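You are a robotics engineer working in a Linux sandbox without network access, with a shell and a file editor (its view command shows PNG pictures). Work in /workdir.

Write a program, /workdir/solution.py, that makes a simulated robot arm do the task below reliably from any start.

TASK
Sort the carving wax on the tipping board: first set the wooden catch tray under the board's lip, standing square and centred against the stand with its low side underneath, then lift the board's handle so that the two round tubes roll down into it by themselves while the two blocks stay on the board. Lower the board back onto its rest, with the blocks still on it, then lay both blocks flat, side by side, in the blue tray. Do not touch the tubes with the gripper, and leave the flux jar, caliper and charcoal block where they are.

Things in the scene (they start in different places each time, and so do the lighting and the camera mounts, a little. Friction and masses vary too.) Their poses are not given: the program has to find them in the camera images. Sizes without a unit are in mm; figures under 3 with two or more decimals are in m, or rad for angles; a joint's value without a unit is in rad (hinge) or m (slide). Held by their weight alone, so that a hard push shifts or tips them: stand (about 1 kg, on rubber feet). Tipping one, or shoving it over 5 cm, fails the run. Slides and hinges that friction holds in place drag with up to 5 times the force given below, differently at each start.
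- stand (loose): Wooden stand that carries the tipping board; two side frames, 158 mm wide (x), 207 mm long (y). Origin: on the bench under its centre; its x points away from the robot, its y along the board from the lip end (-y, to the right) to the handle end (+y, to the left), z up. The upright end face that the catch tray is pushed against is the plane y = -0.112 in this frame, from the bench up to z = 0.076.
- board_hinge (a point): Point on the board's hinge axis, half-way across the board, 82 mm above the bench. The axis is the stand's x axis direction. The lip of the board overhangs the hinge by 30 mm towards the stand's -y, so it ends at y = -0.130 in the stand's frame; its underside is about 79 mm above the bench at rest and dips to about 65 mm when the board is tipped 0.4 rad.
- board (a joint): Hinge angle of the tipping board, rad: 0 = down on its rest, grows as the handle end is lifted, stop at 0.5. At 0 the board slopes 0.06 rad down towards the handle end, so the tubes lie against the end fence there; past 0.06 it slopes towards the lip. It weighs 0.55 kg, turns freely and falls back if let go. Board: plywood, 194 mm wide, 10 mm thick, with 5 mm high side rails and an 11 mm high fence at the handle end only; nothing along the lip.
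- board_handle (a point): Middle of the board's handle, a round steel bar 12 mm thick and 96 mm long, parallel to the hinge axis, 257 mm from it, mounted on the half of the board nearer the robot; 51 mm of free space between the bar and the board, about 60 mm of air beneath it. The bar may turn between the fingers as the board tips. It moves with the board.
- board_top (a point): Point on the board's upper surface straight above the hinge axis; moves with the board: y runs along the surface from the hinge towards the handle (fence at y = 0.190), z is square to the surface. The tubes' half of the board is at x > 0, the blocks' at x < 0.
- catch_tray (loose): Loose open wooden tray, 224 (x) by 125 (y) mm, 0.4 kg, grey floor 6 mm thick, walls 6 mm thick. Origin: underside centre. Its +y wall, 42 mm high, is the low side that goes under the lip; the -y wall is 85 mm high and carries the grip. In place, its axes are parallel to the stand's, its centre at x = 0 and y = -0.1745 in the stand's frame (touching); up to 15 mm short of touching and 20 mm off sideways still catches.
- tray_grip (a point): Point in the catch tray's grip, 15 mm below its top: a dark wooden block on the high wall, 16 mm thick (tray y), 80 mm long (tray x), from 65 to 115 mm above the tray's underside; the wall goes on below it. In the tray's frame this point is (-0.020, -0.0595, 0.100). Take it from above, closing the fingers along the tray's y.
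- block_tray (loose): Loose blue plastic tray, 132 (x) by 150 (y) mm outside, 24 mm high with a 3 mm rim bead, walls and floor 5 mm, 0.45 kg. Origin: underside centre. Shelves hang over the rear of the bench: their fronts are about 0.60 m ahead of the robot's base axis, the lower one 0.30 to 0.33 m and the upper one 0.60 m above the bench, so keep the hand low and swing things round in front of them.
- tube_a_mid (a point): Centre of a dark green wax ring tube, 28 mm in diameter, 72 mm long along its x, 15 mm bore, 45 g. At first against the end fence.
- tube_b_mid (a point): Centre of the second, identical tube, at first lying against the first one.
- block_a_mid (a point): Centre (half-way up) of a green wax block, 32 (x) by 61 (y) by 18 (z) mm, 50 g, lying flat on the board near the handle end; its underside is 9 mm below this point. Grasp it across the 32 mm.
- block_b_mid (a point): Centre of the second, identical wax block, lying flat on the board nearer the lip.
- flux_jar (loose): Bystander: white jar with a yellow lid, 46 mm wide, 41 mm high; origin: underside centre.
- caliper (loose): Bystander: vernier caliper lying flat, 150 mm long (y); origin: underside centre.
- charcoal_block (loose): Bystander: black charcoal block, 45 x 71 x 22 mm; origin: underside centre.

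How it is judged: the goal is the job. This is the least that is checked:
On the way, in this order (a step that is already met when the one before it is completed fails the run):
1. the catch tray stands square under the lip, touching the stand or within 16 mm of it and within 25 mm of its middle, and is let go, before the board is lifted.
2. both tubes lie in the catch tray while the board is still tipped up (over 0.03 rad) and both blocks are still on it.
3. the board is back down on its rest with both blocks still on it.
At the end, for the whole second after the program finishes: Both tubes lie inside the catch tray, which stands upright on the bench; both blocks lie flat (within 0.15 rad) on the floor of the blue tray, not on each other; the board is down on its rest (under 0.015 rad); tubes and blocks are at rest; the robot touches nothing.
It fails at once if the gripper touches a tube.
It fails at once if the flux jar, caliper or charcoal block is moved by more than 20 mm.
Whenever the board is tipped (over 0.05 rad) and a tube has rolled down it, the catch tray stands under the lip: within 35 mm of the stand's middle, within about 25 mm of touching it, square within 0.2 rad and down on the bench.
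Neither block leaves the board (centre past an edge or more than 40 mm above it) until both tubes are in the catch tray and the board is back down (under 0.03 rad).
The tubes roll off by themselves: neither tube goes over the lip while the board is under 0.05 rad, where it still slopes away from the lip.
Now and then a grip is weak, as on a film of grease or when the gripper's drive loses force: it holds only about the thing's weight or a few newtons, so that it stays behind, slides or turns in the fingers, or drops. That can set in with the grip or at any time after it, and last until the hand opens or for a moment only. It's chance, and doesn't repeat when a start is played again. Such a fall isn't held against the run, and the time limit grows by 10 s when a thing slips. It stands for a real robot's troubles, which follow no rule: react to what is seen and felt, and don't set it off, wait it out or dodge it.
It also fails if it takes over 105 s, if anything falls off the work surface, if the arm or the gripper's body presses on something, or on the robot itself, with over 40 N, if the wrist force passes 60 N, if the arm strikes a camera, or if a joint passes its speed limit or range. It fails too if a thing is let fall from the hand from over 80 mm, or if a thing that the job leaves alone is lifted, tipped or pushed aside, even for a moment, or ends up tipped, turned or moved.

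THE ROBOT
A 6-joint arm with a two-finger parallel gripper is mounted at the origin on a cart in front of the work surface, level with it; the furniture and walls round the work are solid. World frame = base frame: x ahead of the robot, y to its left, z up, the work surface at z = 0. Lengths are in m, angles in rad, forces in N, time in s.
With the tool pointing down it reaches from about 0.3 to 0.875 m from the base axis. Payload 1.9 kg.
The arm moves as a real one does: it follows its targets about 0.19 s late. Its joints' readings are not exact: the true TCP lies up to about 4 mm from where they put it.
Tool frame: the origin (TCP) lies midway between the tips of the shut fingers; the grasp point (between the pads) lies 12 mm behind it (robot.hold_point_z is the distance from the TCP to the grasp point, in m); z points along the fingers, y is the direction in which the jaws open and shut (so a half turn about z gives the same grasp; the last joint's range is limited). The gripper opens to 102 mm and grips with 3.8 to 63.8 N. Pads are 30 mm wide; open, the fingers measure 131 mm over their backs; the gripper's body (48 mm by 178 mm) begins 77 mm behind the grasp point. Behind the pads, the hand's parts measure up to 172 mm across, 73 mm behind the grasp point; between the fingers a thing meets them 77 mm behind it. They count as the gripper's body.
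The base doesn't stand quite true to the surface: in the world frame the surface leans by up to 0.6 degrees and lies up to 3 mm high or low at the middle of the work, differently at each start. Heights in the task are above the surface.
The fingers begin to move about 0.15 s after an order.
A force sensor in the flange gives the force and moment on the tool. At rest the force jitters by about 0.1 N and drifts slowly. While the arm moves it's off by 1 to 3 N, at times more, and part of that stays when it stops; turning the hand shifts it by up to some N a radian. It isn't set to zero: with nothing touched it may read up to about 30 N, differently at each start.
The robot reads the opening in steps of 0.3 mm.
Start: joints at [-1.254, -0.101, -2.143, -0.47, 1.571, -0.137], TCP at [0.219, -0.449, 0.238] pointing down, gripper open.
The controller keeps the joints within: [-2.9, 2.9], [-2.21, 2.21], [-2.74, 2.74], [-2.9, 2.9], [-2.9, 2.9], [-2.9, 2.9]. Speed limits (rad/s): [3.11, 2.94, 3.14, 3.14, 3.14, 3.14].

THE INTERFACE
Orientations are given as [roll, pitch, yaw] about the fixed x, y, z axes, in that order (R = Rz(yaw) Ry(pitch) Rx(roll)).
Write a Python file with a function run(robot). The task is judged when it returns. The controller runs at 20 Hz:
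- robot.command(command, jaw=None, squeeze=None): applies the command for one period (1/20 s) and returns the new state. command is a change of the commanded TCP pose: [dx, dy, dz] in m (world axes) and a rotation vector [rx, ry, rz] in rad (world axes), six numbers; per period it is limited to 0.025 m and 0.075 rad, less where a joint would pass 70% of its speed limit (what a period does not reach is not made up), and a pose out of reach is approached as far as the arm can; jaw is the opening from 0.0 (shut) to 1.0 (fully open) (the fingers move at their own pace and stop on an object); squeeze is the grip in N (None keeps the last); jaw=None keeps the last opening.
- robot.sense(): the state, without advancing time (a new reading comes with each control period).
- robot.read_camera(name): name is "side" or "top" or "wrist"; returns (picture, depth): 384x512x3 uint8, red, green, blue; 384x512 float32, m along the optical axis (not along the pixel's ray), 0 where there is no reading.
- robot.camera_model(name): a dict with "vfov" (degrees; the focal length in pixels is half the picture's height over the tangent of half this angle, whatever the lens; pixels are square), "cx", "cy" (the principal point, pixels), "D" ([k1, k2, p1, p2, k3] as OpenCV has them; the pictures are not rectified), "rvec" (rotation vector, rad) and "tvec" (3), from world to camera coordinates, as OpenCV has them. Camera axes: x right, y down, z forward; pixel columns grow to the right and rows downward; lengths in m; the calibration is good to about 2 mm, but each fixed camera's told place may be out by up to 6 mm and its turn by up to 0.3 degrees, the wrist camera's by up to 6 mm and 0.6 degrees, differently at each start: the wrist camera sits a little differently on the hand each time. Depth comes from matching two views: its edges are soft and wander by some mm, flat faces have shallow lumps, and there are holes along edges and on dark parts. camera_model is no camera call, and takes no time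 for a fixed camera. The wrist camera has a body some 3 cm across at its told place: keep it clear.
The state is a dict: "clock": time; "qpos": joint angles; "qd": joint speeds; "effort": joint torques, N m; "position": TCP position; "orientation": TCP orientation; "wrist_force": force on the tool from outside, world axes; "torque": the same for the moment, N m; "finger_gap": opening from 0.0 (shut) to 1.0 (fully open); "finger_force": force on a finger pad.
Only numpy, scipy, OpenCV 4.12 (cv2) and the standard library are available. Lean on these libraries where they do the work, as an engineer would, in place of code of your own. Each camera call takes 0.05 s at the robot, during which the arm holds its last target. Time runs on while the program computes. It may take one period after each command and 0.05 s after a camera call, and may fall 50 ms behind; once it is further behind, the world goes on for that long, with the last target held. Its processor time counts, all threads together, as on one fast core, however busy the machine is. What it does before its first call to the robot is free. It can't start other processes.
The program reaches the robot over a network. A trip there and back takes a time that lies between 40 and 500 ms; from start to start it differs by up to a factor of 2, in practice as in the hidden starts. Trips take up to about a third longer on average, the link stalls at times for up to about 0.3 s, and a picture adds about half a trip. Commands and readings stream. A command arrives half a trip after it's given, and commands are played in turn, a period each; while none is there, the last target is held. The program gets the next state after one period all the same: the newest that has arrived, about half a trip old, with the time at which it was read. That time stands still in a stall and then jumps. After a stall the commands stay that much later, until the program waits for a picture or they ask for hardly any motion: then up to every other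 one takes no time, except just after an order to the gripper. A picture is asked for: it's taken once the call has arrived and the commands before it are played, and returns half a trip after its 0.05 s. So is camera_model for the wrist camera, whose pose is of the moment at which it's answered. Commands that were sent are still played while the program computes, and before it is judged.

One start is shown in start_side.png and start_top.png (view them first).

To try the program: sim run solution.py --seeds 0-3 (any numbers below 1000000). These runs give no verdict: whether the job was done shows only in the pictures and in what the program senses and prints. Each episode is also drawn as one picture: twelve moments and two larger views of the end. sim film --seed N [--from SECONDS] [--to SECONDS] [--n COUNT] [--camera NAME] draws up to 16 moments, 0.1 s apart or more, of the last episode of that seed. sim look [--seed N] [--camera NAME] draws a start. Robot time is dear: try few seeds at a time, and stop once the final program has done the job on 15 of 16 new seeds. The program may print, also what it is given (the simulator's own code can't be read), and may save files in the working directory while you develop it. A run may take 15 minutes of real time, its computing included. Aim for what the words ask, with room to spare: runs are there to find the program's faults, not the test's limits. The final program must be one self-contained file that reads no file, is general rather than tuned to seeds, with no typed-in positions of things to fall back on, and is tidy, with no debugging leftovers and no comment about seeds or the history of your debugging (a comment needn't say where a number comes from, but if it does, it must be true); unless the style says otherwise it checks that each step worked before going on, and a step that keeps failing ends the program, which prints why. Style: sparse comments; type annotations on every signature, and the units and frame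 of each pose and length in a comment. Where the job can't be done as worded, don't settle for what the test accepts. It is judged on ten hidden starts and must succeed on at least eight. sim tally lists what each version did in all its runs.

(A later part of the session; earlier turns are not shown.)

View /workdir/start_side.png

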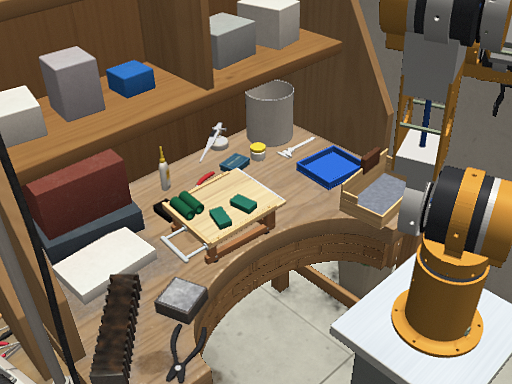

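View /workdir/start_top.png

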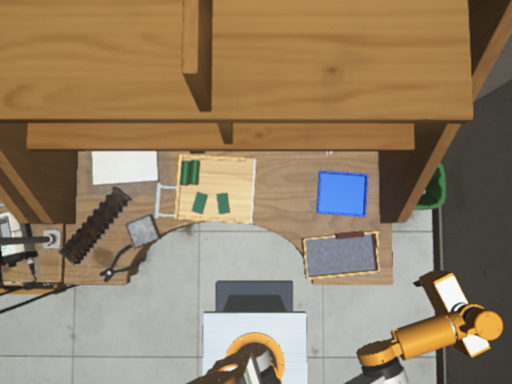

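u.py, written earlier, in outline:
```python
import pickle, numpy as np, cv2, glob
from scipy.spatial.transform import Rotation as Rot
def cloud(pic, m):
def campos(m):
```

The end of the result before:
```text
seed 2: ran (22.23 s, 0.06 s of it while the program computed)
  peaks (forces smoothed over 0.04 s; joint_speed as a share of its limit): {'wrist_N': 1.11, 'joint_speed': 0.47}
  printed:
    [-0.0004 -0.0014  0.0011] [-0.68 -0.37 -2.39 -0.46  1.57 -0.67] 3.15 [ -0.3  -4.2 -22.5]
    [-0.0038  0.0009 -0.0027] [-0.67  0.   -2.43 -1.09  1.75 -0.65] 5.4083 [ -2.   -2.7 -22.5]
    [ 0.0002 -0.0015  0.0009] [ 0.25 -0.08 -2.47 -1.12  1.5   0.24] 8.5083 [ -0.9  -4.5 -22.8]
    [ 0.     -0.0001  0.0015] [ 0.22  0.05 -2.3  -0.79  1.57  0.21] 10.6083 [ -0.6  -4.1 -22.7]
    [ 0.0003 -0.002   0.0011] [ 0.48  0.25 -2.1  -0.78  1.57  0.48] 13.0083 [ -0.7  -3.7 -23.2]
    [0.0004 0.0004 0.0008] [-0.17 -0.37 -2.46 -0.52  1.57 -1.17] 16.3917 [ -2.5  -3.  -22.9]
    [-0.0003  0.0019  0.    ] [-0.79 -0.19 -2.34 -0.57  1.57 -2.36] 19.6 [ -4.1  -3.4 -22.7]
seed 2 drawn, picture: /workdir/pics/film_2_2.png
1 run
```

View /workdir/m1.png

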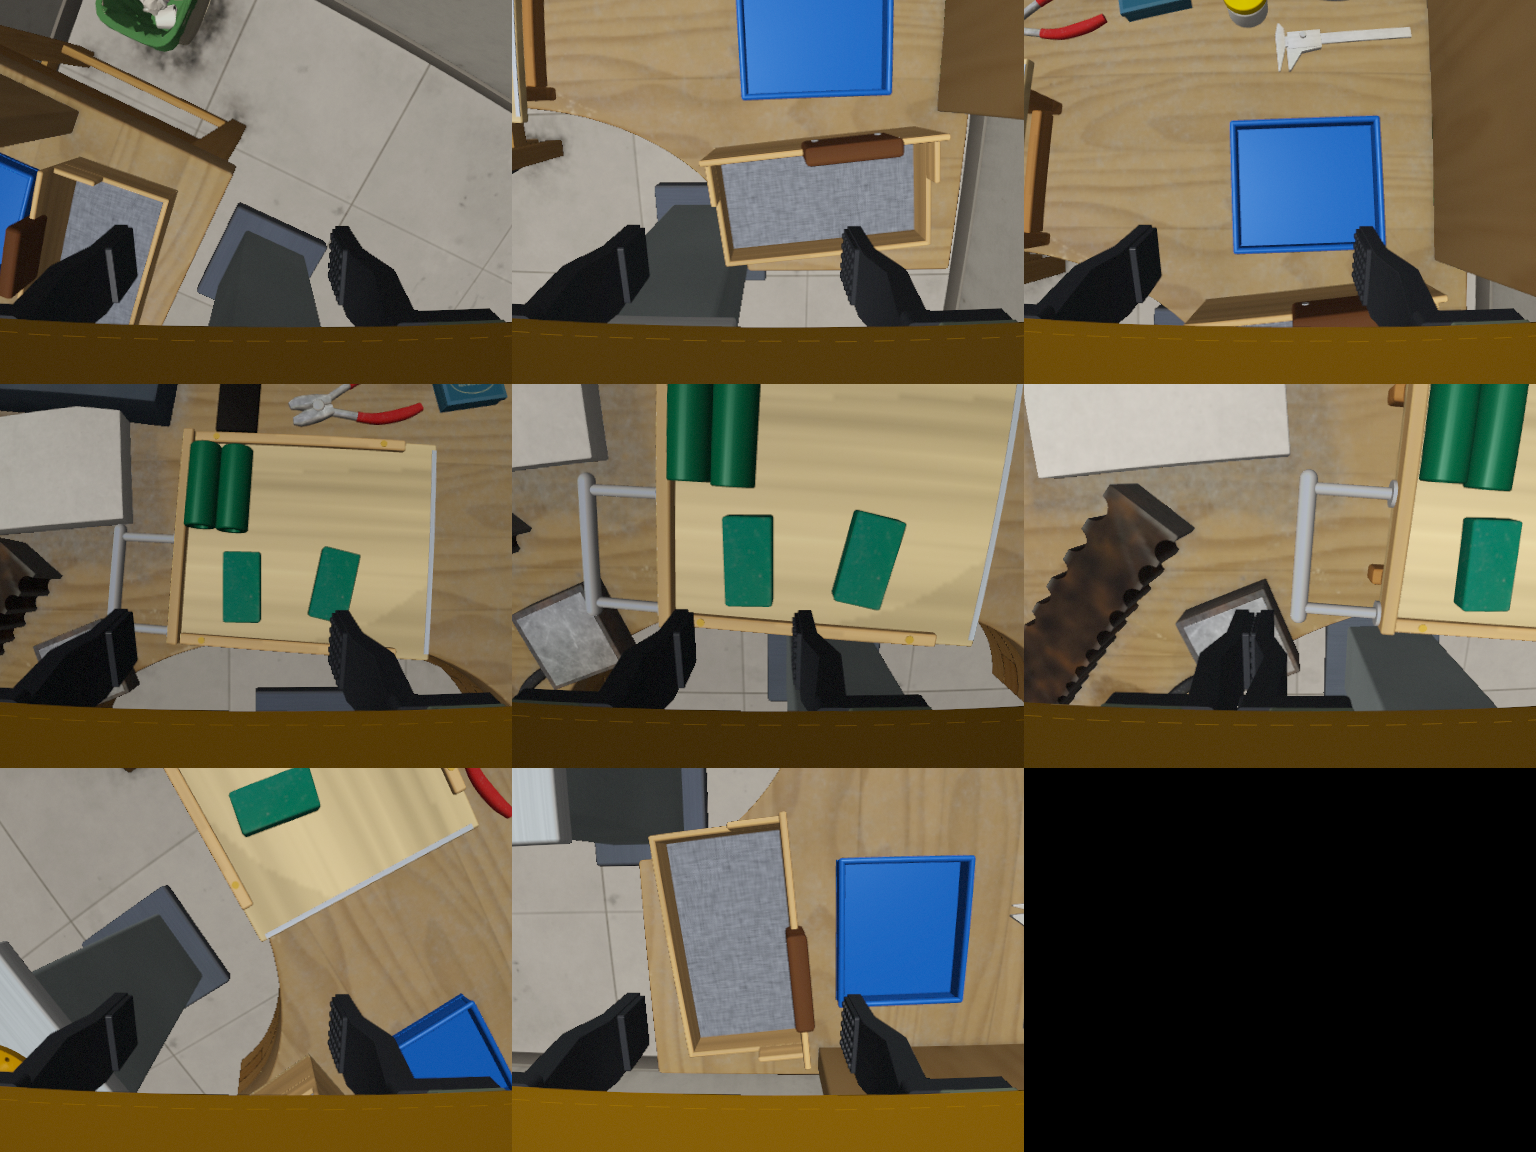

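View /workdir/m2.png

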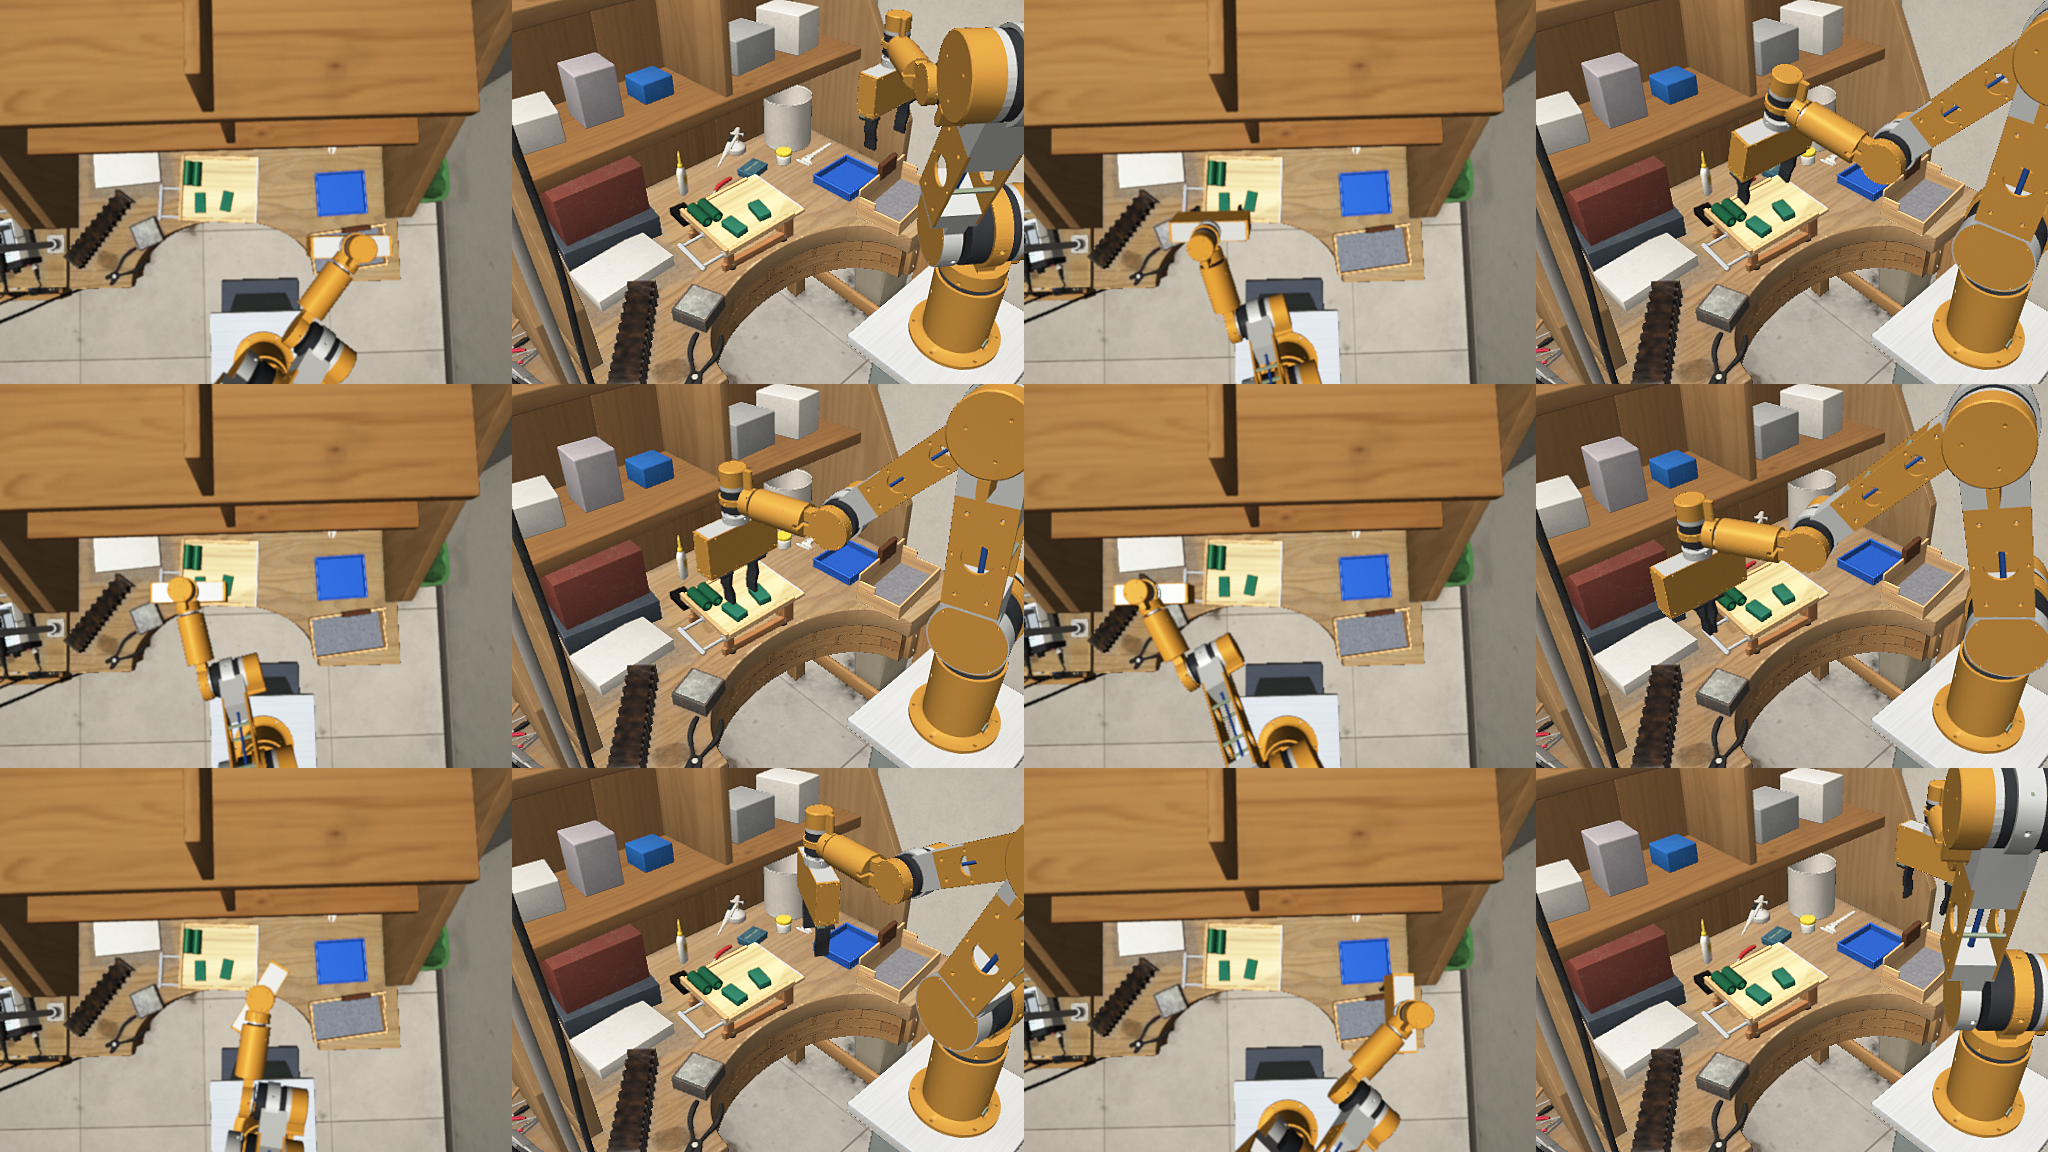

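```bash
cd /workdir; cat > a1.py <<'E'
from u import *
np.set_printoptions(precision=4,suppress=True,linewidth=160)
S,L=pickle.load(open(glob.glob('d/p1*')[0],'rb'))
w=[s for s in S if s[0]=='wrist']
o=[]
for i,(x0,y0) in ((3,(.38,.02)),(7,(.22,-.42))):
    c,pic,m,s=w[i]
    o.append(np.hstack(ortho(cloud(pic,m),pic[0],x0,x0+.3,y0,y0+.36,res=.0005,zmax=.14,sz=3)))
cv2.imwrite('m1.png',np.vstack([x[:598,:1436] for x in o]))
for c,pic,m,s in w:
    p,R=campos(m); Rt=Rot.from_euler('xyz',s['orientation']).as_matrix()
    print(Rt.T@(p-s['position']),Rot.from_matrix(Rt.T@R).as_rotvec(),s['finger_gap'])
    W=cloud(pic,m);P=W[np.abs(W[...,2])<.012]
    for k in range(4):
        A=np.c_[P[:,0]-.5,P[:,1],np.ones(len(P))];co=np.linalg.lstsq(A,P[:,2],rcond=None)[0];r=P[:,2]-A@co;P=P[abs(r)<1.5*r.std()]
    print('   plane',co,r.std())
# shelves
c,pic,m,s=S[2];W=cloud(pic,m)
for z0,z1 in((.29,.34),(.58,.64)):
    P=W[(W[...,2]>z0)&(W[...,2]<z1)&(W[...,0]>.5)&(abs(W[...,1])<.3)]
    if len(P):print(np.percentile(P[:,0],[.5,2,5,20]))
for z in (.05,.15,.25,.35,.45):
    P=W[(abs(W[...,2]-z)<.02)&(W[...,1]<-.36)&(W[...,1]>-.45)&(W[...,0]>.4)&(W[...,0]<.6)]
    if len(P):print(z,np.percentile(P[:,0],[1,5]),np.percentile(P[:,1],[50,90]))
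for p,s in L[45:95:2]: print(s['clock'],p,s['position']-p,s['wrist_force'])
g=[(s['clock'],round(s['finger_gap'],3),round(s['finger_force'],1)) for p,s in L if 10.5<s['clock']<13.1];print(g)
# fingers in tool frame
ims=[]
for i in (0,3,4,5):
    c,pic,m,s=w[i];Rt=Rot.from_euler('xyz',s['orientation']).as_matrix();T=(cloud(pic,m)-s['position'])@Rt
    P=T[(T[...,2]<.01)];im=np.zeros((400,1200,3),np.uint8)
    for p in P:
        cv2.circle(im,(int(400+p[1]*4000),int(360+p[2]*4000)),0,(255,255,255))
        cv2.circle(im,(int(1000+p[0]*4000),int(360+p[2]*4000)),0,(0,255,0) if p[1]>0 else (0,0,255))
    cv2.line(im,(0,360),(1200,360),(255,0,0));cv2.line(im,(400,0),(400,400),(255,0,0));cv2.line(im,(1000,0),(1000,400),(255,0,0))
    ims.append(im)
cv2.imwrite('m2.png',np.vstack(ims))
cv2.imwrite('m3.png',np.vstack([cv2.resize(np.clip((w[i][1][0][210:340,40:420,::-1]/255.)**.6*255,0,255).astype(np.uint8),None,fx=4,fy=4,interpolation=0) for i in (0,3,5)]))
E
python3 a1.py
```

View /workdir/m1.png

View /workdir/m2.png

View /workdir/m3.png

```text
[ 0.0736  0.0176 -0.1703] [-0.2017 -0.203   1.561 ] 1.0006767359748923
   plane [0.0038 0.0341 0.0097] 0.0013438640169659807
[ 0.0736  0.0176 -0.1703] [-0.2017 -0.2031  1.561 ] 1.0006767359748923
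   plane [-0.0204 -0.013  -0.0035] 0.0016770803553795657
[ 0.0736  0.0176 -0.1703] [-0.2017 -0.203   1.561 ] 1.0006767359748923
   plane [ 0.0035 -0.0024 -0.0043] 0.0006946287627680487
[ 0.0736  0.0176 -0.1703] [-0.2017 -0.203   1.561 ] 1.0006767359748923
   plane [ 0.0071  0.0009 -0.0007] 0.0005325285738995747
[ 0.0736  0.0176 -0.1703] [-0.2017 -0.203   1.561 ] 0.4990780698313064
   plane [0.0054 0.0008 0.    ] 0.0004849865108171612
[ 0.0736  0.0176 -0.1703] [-0.2017 -0.203   1.561 ] 0.005041192624558651
   plane [0.0067 0.0016 0.0012] 0.00045297169760992283
[ 0.0736  0.0176 -0.1703] [-0.2017 -0.203   1.561 ] 1.0006767359748923
   plane [ 0.0086 -0.001   0.    ] 0.0005856956777533266
[ 0.0736  0.0176 -0.1703] [-0.2017 -0.203   1.561 ] 1.0006767359748923
   plane [-0.0134 -0.0145 -0.0029] 0.0016422003375524943
[0.6011 0.6025 0.6039 0.6083]
[0.6185 0.6187 0.6192 0.6256]
0.05 [0.4158 0.4318] [-0.3854 -0.3795]
0.15 [0.4343 0.4375] [-0.3842 -0.3789]
0.25 [0.4754 0.4812] [-0.3881 -0.3818]
0.35 [0.5262 0.5319] [-0.392  -0.3882]
0.45 [0.5801 0.5826] [-0.391  -0.3862]
4.5 [ 0.385  -0.205   0.2125] [-0.0249  0.0045  0.0082] [ -0.5098  -4.156  -22.1318]
4.6083 [ 0.41  -0.21   0.205] [-0.0492  0.0094  0.0159] [ -0.7714  -4.6381 -22.0997]
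4.7083 [ 0.435  -0.215   0.1975] [-0.0701  0.0134  0.0234] [ -1.4295  -4.4281 -21.545 ]
4.7333 [ 0.4533 -0.2187  0.192 ] [-0.0861  0.0166  0.0288] [ -0.5154  -3.7325 -20.9708]
4.9 [ 0.46 -0.22  0.19] [-0.0662  0.0121  0.0241] [ -1.7891  -4.0652 -22.6049]
5.0 [ 0.46 -0.22  0.19] [-0.0457  0.008   0.016 ] [ -1.6483  -4.3767 -25.2373]
5.0667 [ 0.46 -0.22  0.19] [-0.0365  0.0066  0.0094] [ -1.565   -3.8107 -24.507 ]
5.1667 [ 0.46 -0.22  0.19] [-0.0218  0.0037  0.0064] [ -1.9194  -4.4402 -22.7774]
5.3 [ 0.46 -0.22  0.19] [-0.0083  0.0016 -0.0006] [ -1.4436  -3.2585 -23.5501]
5.4083 [ 0.46 -0.22  0.19] [-0.0038  0.0009 -0.0027] [ -1.9942  -2.6832 -22.4886]
6.0417 [ 0.46   -0.2177  0.1901] [ 0.0001 -0.0027  0.0008] [ -1.1162  -3.3385 -22.27  ]
6.1083 [ 0.46   -0.2109  0.1905] [ 0.0001 -0.0095  0.0004] [ -1.4534  -3.5027 -22.2296]
6.25 [ 0.46   -0.1998  0.191 ] [ 0.0002 -0.0206 -0.0002] [ -1.2797  -4.0215 -22.3785]
6.3333 [ 0.46   -0.1845  0.1918] [ 0.0006 -0.035  -0.0008] [ -0.7936  -4.2651 -22.6874]
6.45 [ 0.46   -0.1655  0.1928] [ 0.0004 -0.0488 -0.0019] [ -0.9538  -4.586  -21.8307]
6.55 [ 0.46   -0.1432  0.1939] [ 0.0002 -0.0622 -0.0026] [ -0.1122  -4.6488 -22.9595]
6.6583 [ 0.46   -0.1182  0.1952] [ 0.0003 -0.0729 -0.0029] [ -2.0462  -5.9646 -23.5612]
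6.75 [ 0.46   -0.0909  0.1966] [ 0.0005 -0.085  -0.0033] [  0.4703  -3.7409 -22.4398]
6.8583 [ 0.46   -0.0621  0.1981] [ 0.0006 -0.0928 -0.0037] [ -0.1367  -4.2327 -21.6062]
6.95 [ 0.46   -0.0325  0.1996] [ 0.0007 -0.1016 -0.0041] [ -0.5788  -4.3416 -21.8848]
7.0583 [ 0.46   -0.0026  0.2011] [ 0.0009 -0.1038 -0.004 ] [ -0.8024  -4.1236 -22.5779]
7.15 [0.46   0.0267 0.2026] [ 0.001  -0.1078 -0.0041] [  0.9344  -4.5988 -21.1063]
7.2167 [0.46   0.0548 0.2041] [ 0.0011 -0.1171 -0.0045] [ -0.513   -3.2427 -22.5373]
7.3333 [0.46   0.081  0.2054] [ 0.001  -0.1131 -0.0043] [ -1.9041  -3.715  -23.4265]
7.45 [0.46   0.1047 0.2067] [ 0.001  -0.1048 -0.004 ] [ -0.5764  -5.2017 -22.0215]
[(10.5167, 0.499, 0.0), (10.5667, 0.499, 0.0), (10.6083, 0.499, 0.0), (11.75, 0.499, 0.0), (11.8, 0.499, 0.0), (11.8583, 0.499, 0.0), (11.9083, 0.499, 0.0), (11.9583, 0.499, 0.0), (11.975, 0.499, 0.0), (12.0, 0.499, 0.0), (12.05, 0.489, 0.0), (12.1583, 0.252, 0.0), (12.2083, 0.113, 0.0), (12.25, 0.048, 0.0), (12.2833, 0.023, 0.0), (12.325, 0.01, 0.0), (12.3833, 0.005, 0.0), (12.45, 0.005, 0.0), (12.5, 0.005, 0.0), (12.5583, 0.005, 0.0), (12.5833, 0.005, 0.0), (12.625, 0.005, 0.0), (12.6667, 0.005, 0.0), (12.7, 0.005, 0.0), (12.8, 0.005, 0.0), (12.8167, 0.005, 0.0), (12.8583, 0.005, 0.0), (12.9583, 0.005, 0.0), (13.0083, 0.005, 0.0)]
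```

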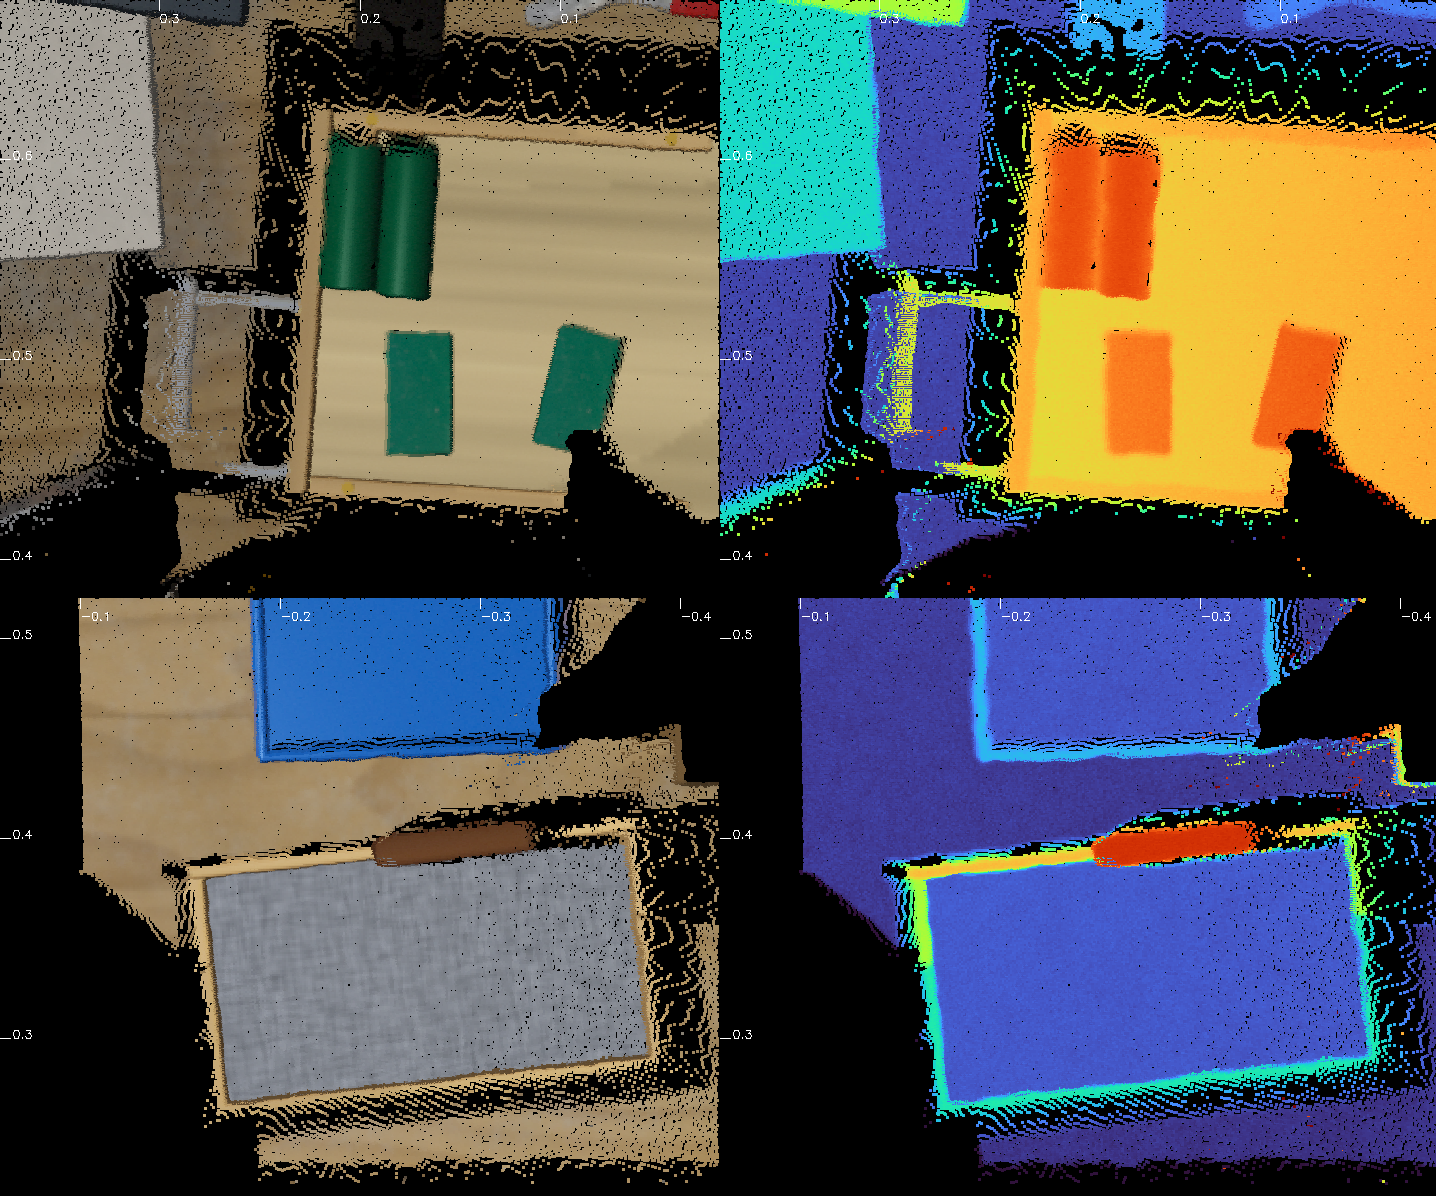

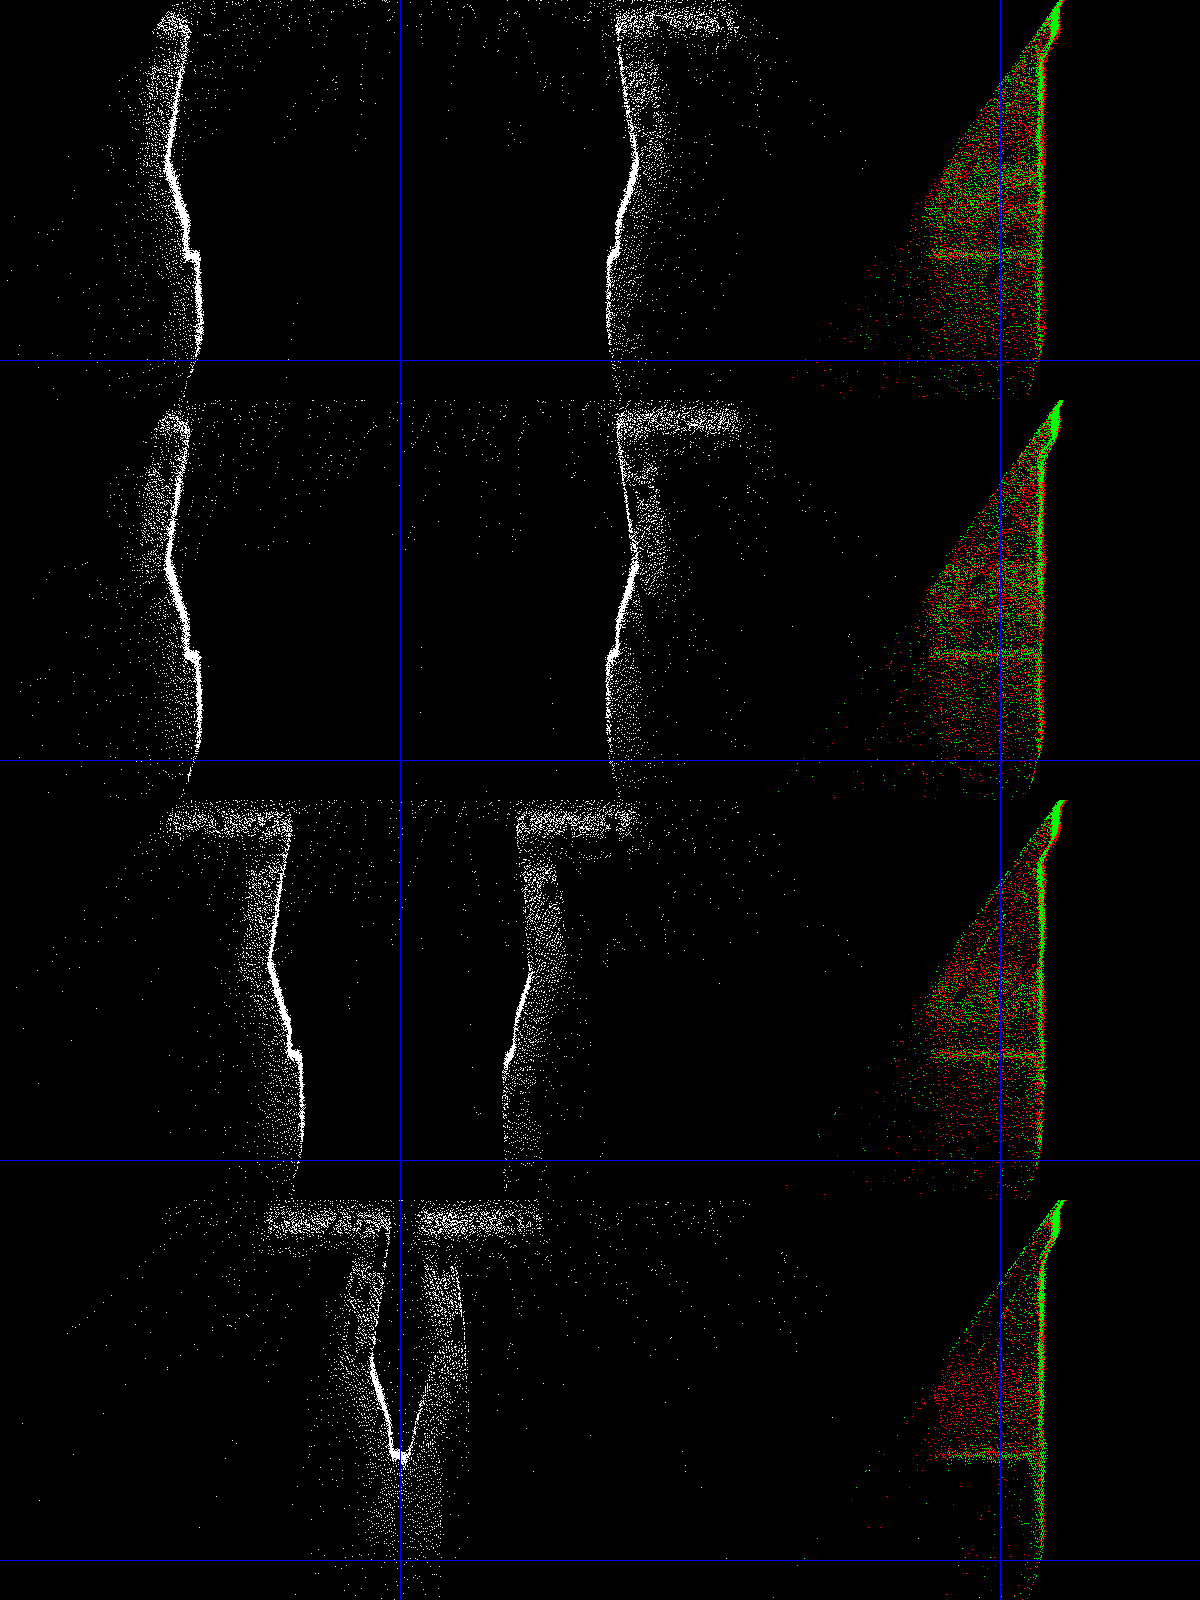

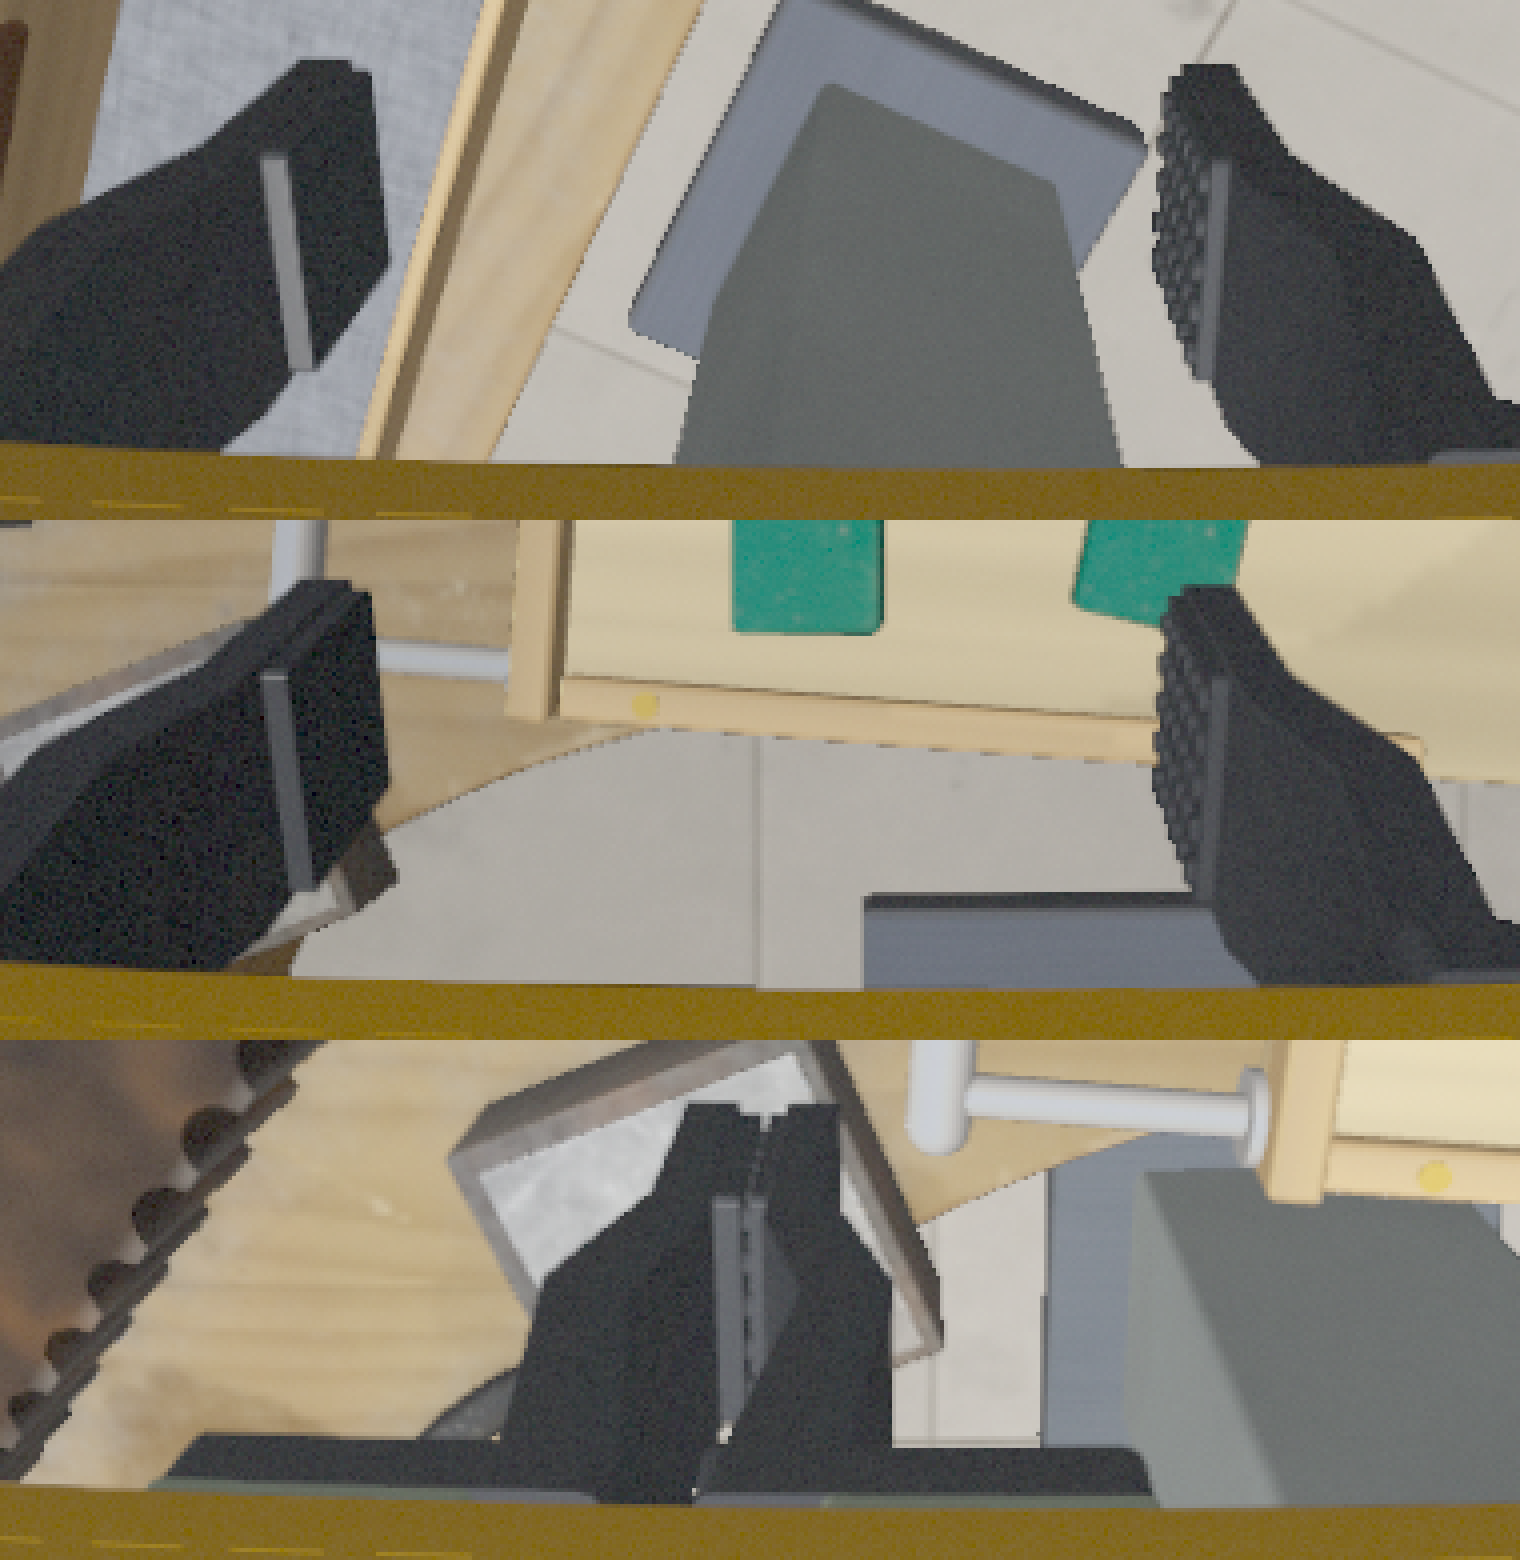

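```bash
cd /workdir; cat > a2.py <<'E'
from u import *
np.set_printoptions(precision=4,suppress=True,linewidth=200)
S,L=pickle.load(open(glob.glob('d/p1*')[0],'rb'))
w=[s for s in S if s[0]=='wrist']
D=pickle.load(open(glob.glob('d/p0*')[0],'rb'))
for c,pic,m,s in [('wrist',*D['wrist'],D['s']),w[0],w[3],w[7]]:
    Rt=Rot.from_euler('xyz',s['orientation']).as_matrix();T=(cloud(pic,m)-s['position'])@Rt
    P=T[(T[...,2]<.0)&(T[...,2]>-.075)&(pic[0].max(2)<110)]
    print('front',[np.median(P[(P[:,0]>.004)&(abs(P[:,1])>.061)&(P[:,2]<-.035)&(P[:,2]>-.065)&(P[:,1]*g>0),0]) for g in(-1,1)])
    for g in (-1,1):
        Q=P[(abs(P[:,0]+.003)<.007)&(P[:,1]*g>0)]
        print(np.array([np.median(Q[abs(Q[:,2]-z)<.001,1])*1000*g for z in np.arange(-.006,-.07,-.003)]).round(1))
    # pad strip from colour and the tip
    R=Rot.from_rotvec(m['rvec']).as_matrix();o=Rt.T@(campos(m)[0]-s['position'])
    ray=((cloud((pic[0],np.ones((384,512))),m)-s['position'])@Rt)-o
    if s is w[0][3]:
        for uv in ((108,249),(115,302),(345,250),(341,304)):
            r=ray[uv[1],uv[0]];print(uv,o+r*(-.0262-o[2])/r[2])
        for uv in ((121,225),(342,226),(130,228)):
            r=ray[uv[1],uv[0]];print(uv,o+r*(.0103-o[0])/r[0])
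        for uv in ((137,276),(132,228)):
            r=ray[uv[1],uv[0]];print(uv,o+r*(-.05-o[1])/r[1])
def plot(P,a,b,sc=3000,size=(420,1000),org=(400,500)):
    im=np.zeros(size+(3,),np.uint8)
    for k in range(-30,31):
        cv2.line(im,(org[1]+int(k*.01*sc),0),(org[1]+int(k*.01*sc),size[0]),(0,90,0) if k%5==0 else (40,40,40));cv2.line(im,(0,org[0]-int(k*.01*sc)),(size[1],org[0]-int(k*.01*sc)),(0,90,0) if k%5==0 else (40,40,40))
    r=(org[0]-P[:,b]*sc).astype(int);c=(org[1]+P[:,a]*sc).astype(int);k=(r>=0)&(r<size[0])&(c>=0)&(c<size[1]);im[r[k],c[k]]=255;return im
def loc(W,x,y,yaw):
    P=W[np.isfinite(W[...,2])]-[x,y,0];return P@Rot.from_euler('z',yaw).as_matrix()
P=loc(cloud(*w[7][1:3]),.3355,-.272,1.57+.105);P=P[(abs(P[:,0])<.13)&(abs(P[:,1])<.08)&(P[:,2]<.13)]
a=[plot(P,0,2),plot(P,1,2)]
P=loc(cloud(*w[3][1:3]),.523,.13,-.06);P=P[(abs(P[:,0])<.13)&(abs(P[:,1])<.17)&(P[:,2]<.13)]
b=[plot(P[abs(P[:,1]+.05)<.01],0,2),plot(P[abs(P[:,0]+.06)<.015],1,2)]
c,pic,m,s=S[11];print(c,s['position'])
P=np.vstack([loc(cloud(*S[k][1:3]),.46,.17,0) for k in (11,12)])-[0,0,.15];P=P[(abs(P[:,0])<.13)&(abs(P[:,1])<.13)&(P[:,2]>0)]
cc=[plot(P,0,2,1200),plot(P,1,2,1200)]
cv2.imwrite('m1.png',np.vstack([np.hstack(a),np.hstack(b),np.hstack(cc)]))
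for i,uvs in ((3,[(200,100),(235,100),(240,200),(335,200),(300,130),(120,170),(433,150),(470,150)]),(7,[(220,170),(290,220),(390,150),(400,30)])):
    print(cv2.cvtColor(w[i][1][0],cv2.COLOR_RGB2HSV)[[v for u,v in uvs],[u for u,v in uvs]].tolist())
E
python3 a2.py
```

View /workdir/m1.png

```text
front [np.float64(0.011423416594422857), np.float64(0.010708564921187977)]
[55.3 55.5 55.4 55.3 55.  54.7 54.8 55.3 57.8 58.1 58.2 59.4 60.1 60.9 62.2 62.8 62.6 62.  61.6 61.1 60.6 59.9]
[47.3 47.1 46.8 46.9 47.  47.1 47.2 47.9 49.3 49.5 49.8 50.5 51.4 52.4 53.4 54.2 54.2 53.8 53.4 52.9 52.4 50.5]
front [np.float64(0.01045017061032393), np.float64(0.009906134781796033)]
[50.3 49.8 49.9 50.1 50.3 50.5 50.7 52.2 53.6 53.6 54.1 55.1 55.8 56.9 57.9 57.9 57.5 57.  56.4 56.  55.2 55.2]
[52.5 52.2 52.1 52.  52.  52.2 52.3 53.7 54.4 54.5 55.  56.1 57.4 58.2 59.  59.1 58.5 57.8 57.3 56.8 56.1 55.7]
(108, 249) [ 0.009  -0.0518 -0.0262]
(115, 302) [-0.018  -0.0519 -0.0262]
(345, 250) [ 0.0089  0.0537 -0.0262]
(341, 304) [-0.0184  0.0537 -0.0262]
(121, 225) [ 0.0103 -0.0563  0.0013]
(342, 226) [0.0103 0.058  0.0005]
(130, 228) [ 0.0103 -0.05   -0.003 ]
(137, 276) [-0.018  -0.05   -0.0006]
(132, 228) [ 0.0093 -0.05   -0.0003]
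front [np.float64(0.010342419261610267), np.float64(0.009939845791310438)]
[50.4 50.1 50.  50.1 50.2 50.4 50.9 52.4 53.4 53.6 54.1 55.1 56.  56.8 57.7 57.8 57.4 57.  56.4 55.8 55.5 54.7]
[52.5 52.  51.9 52.  51.9 51.9 52.3 53.7 54.4 54.5 55.  56.1 57.4 58.  58.6 58.5 58.3 57.5 57.1 56.9 56.6 55.9]
front [np.float64(0.010330917856781845), np.float64(0.009974970274648595)]
[50.7 50.3 50.2 50.4 50.6 50.7 50.9 52.6 53.6 53.7 54.3 55.1 56.1 56.7 57.7 57.9 57.4 56.9 56.3 55.8 55.4 55. ]
[52.5 52.3 52.2 52.  52.1 52.  52.2 53.5 54.2 54.3 54.8 55.9 57.2 58.1 58.8 59.1 58.3 58.  57.3 56.5 56.2 55.7]
top [0.4601 0.1695 0.1508]
[[77, 181, 90], [78, 218, 76], [83, 210, 96], [83, 215, 95], [21, 85, 172], [8, 10, 107], [106, 17, 166], [19, 104, 130]]
[[111, 25, 142], [12, 156, 103], [106, 211, 191], [18, 95, 163]]
```

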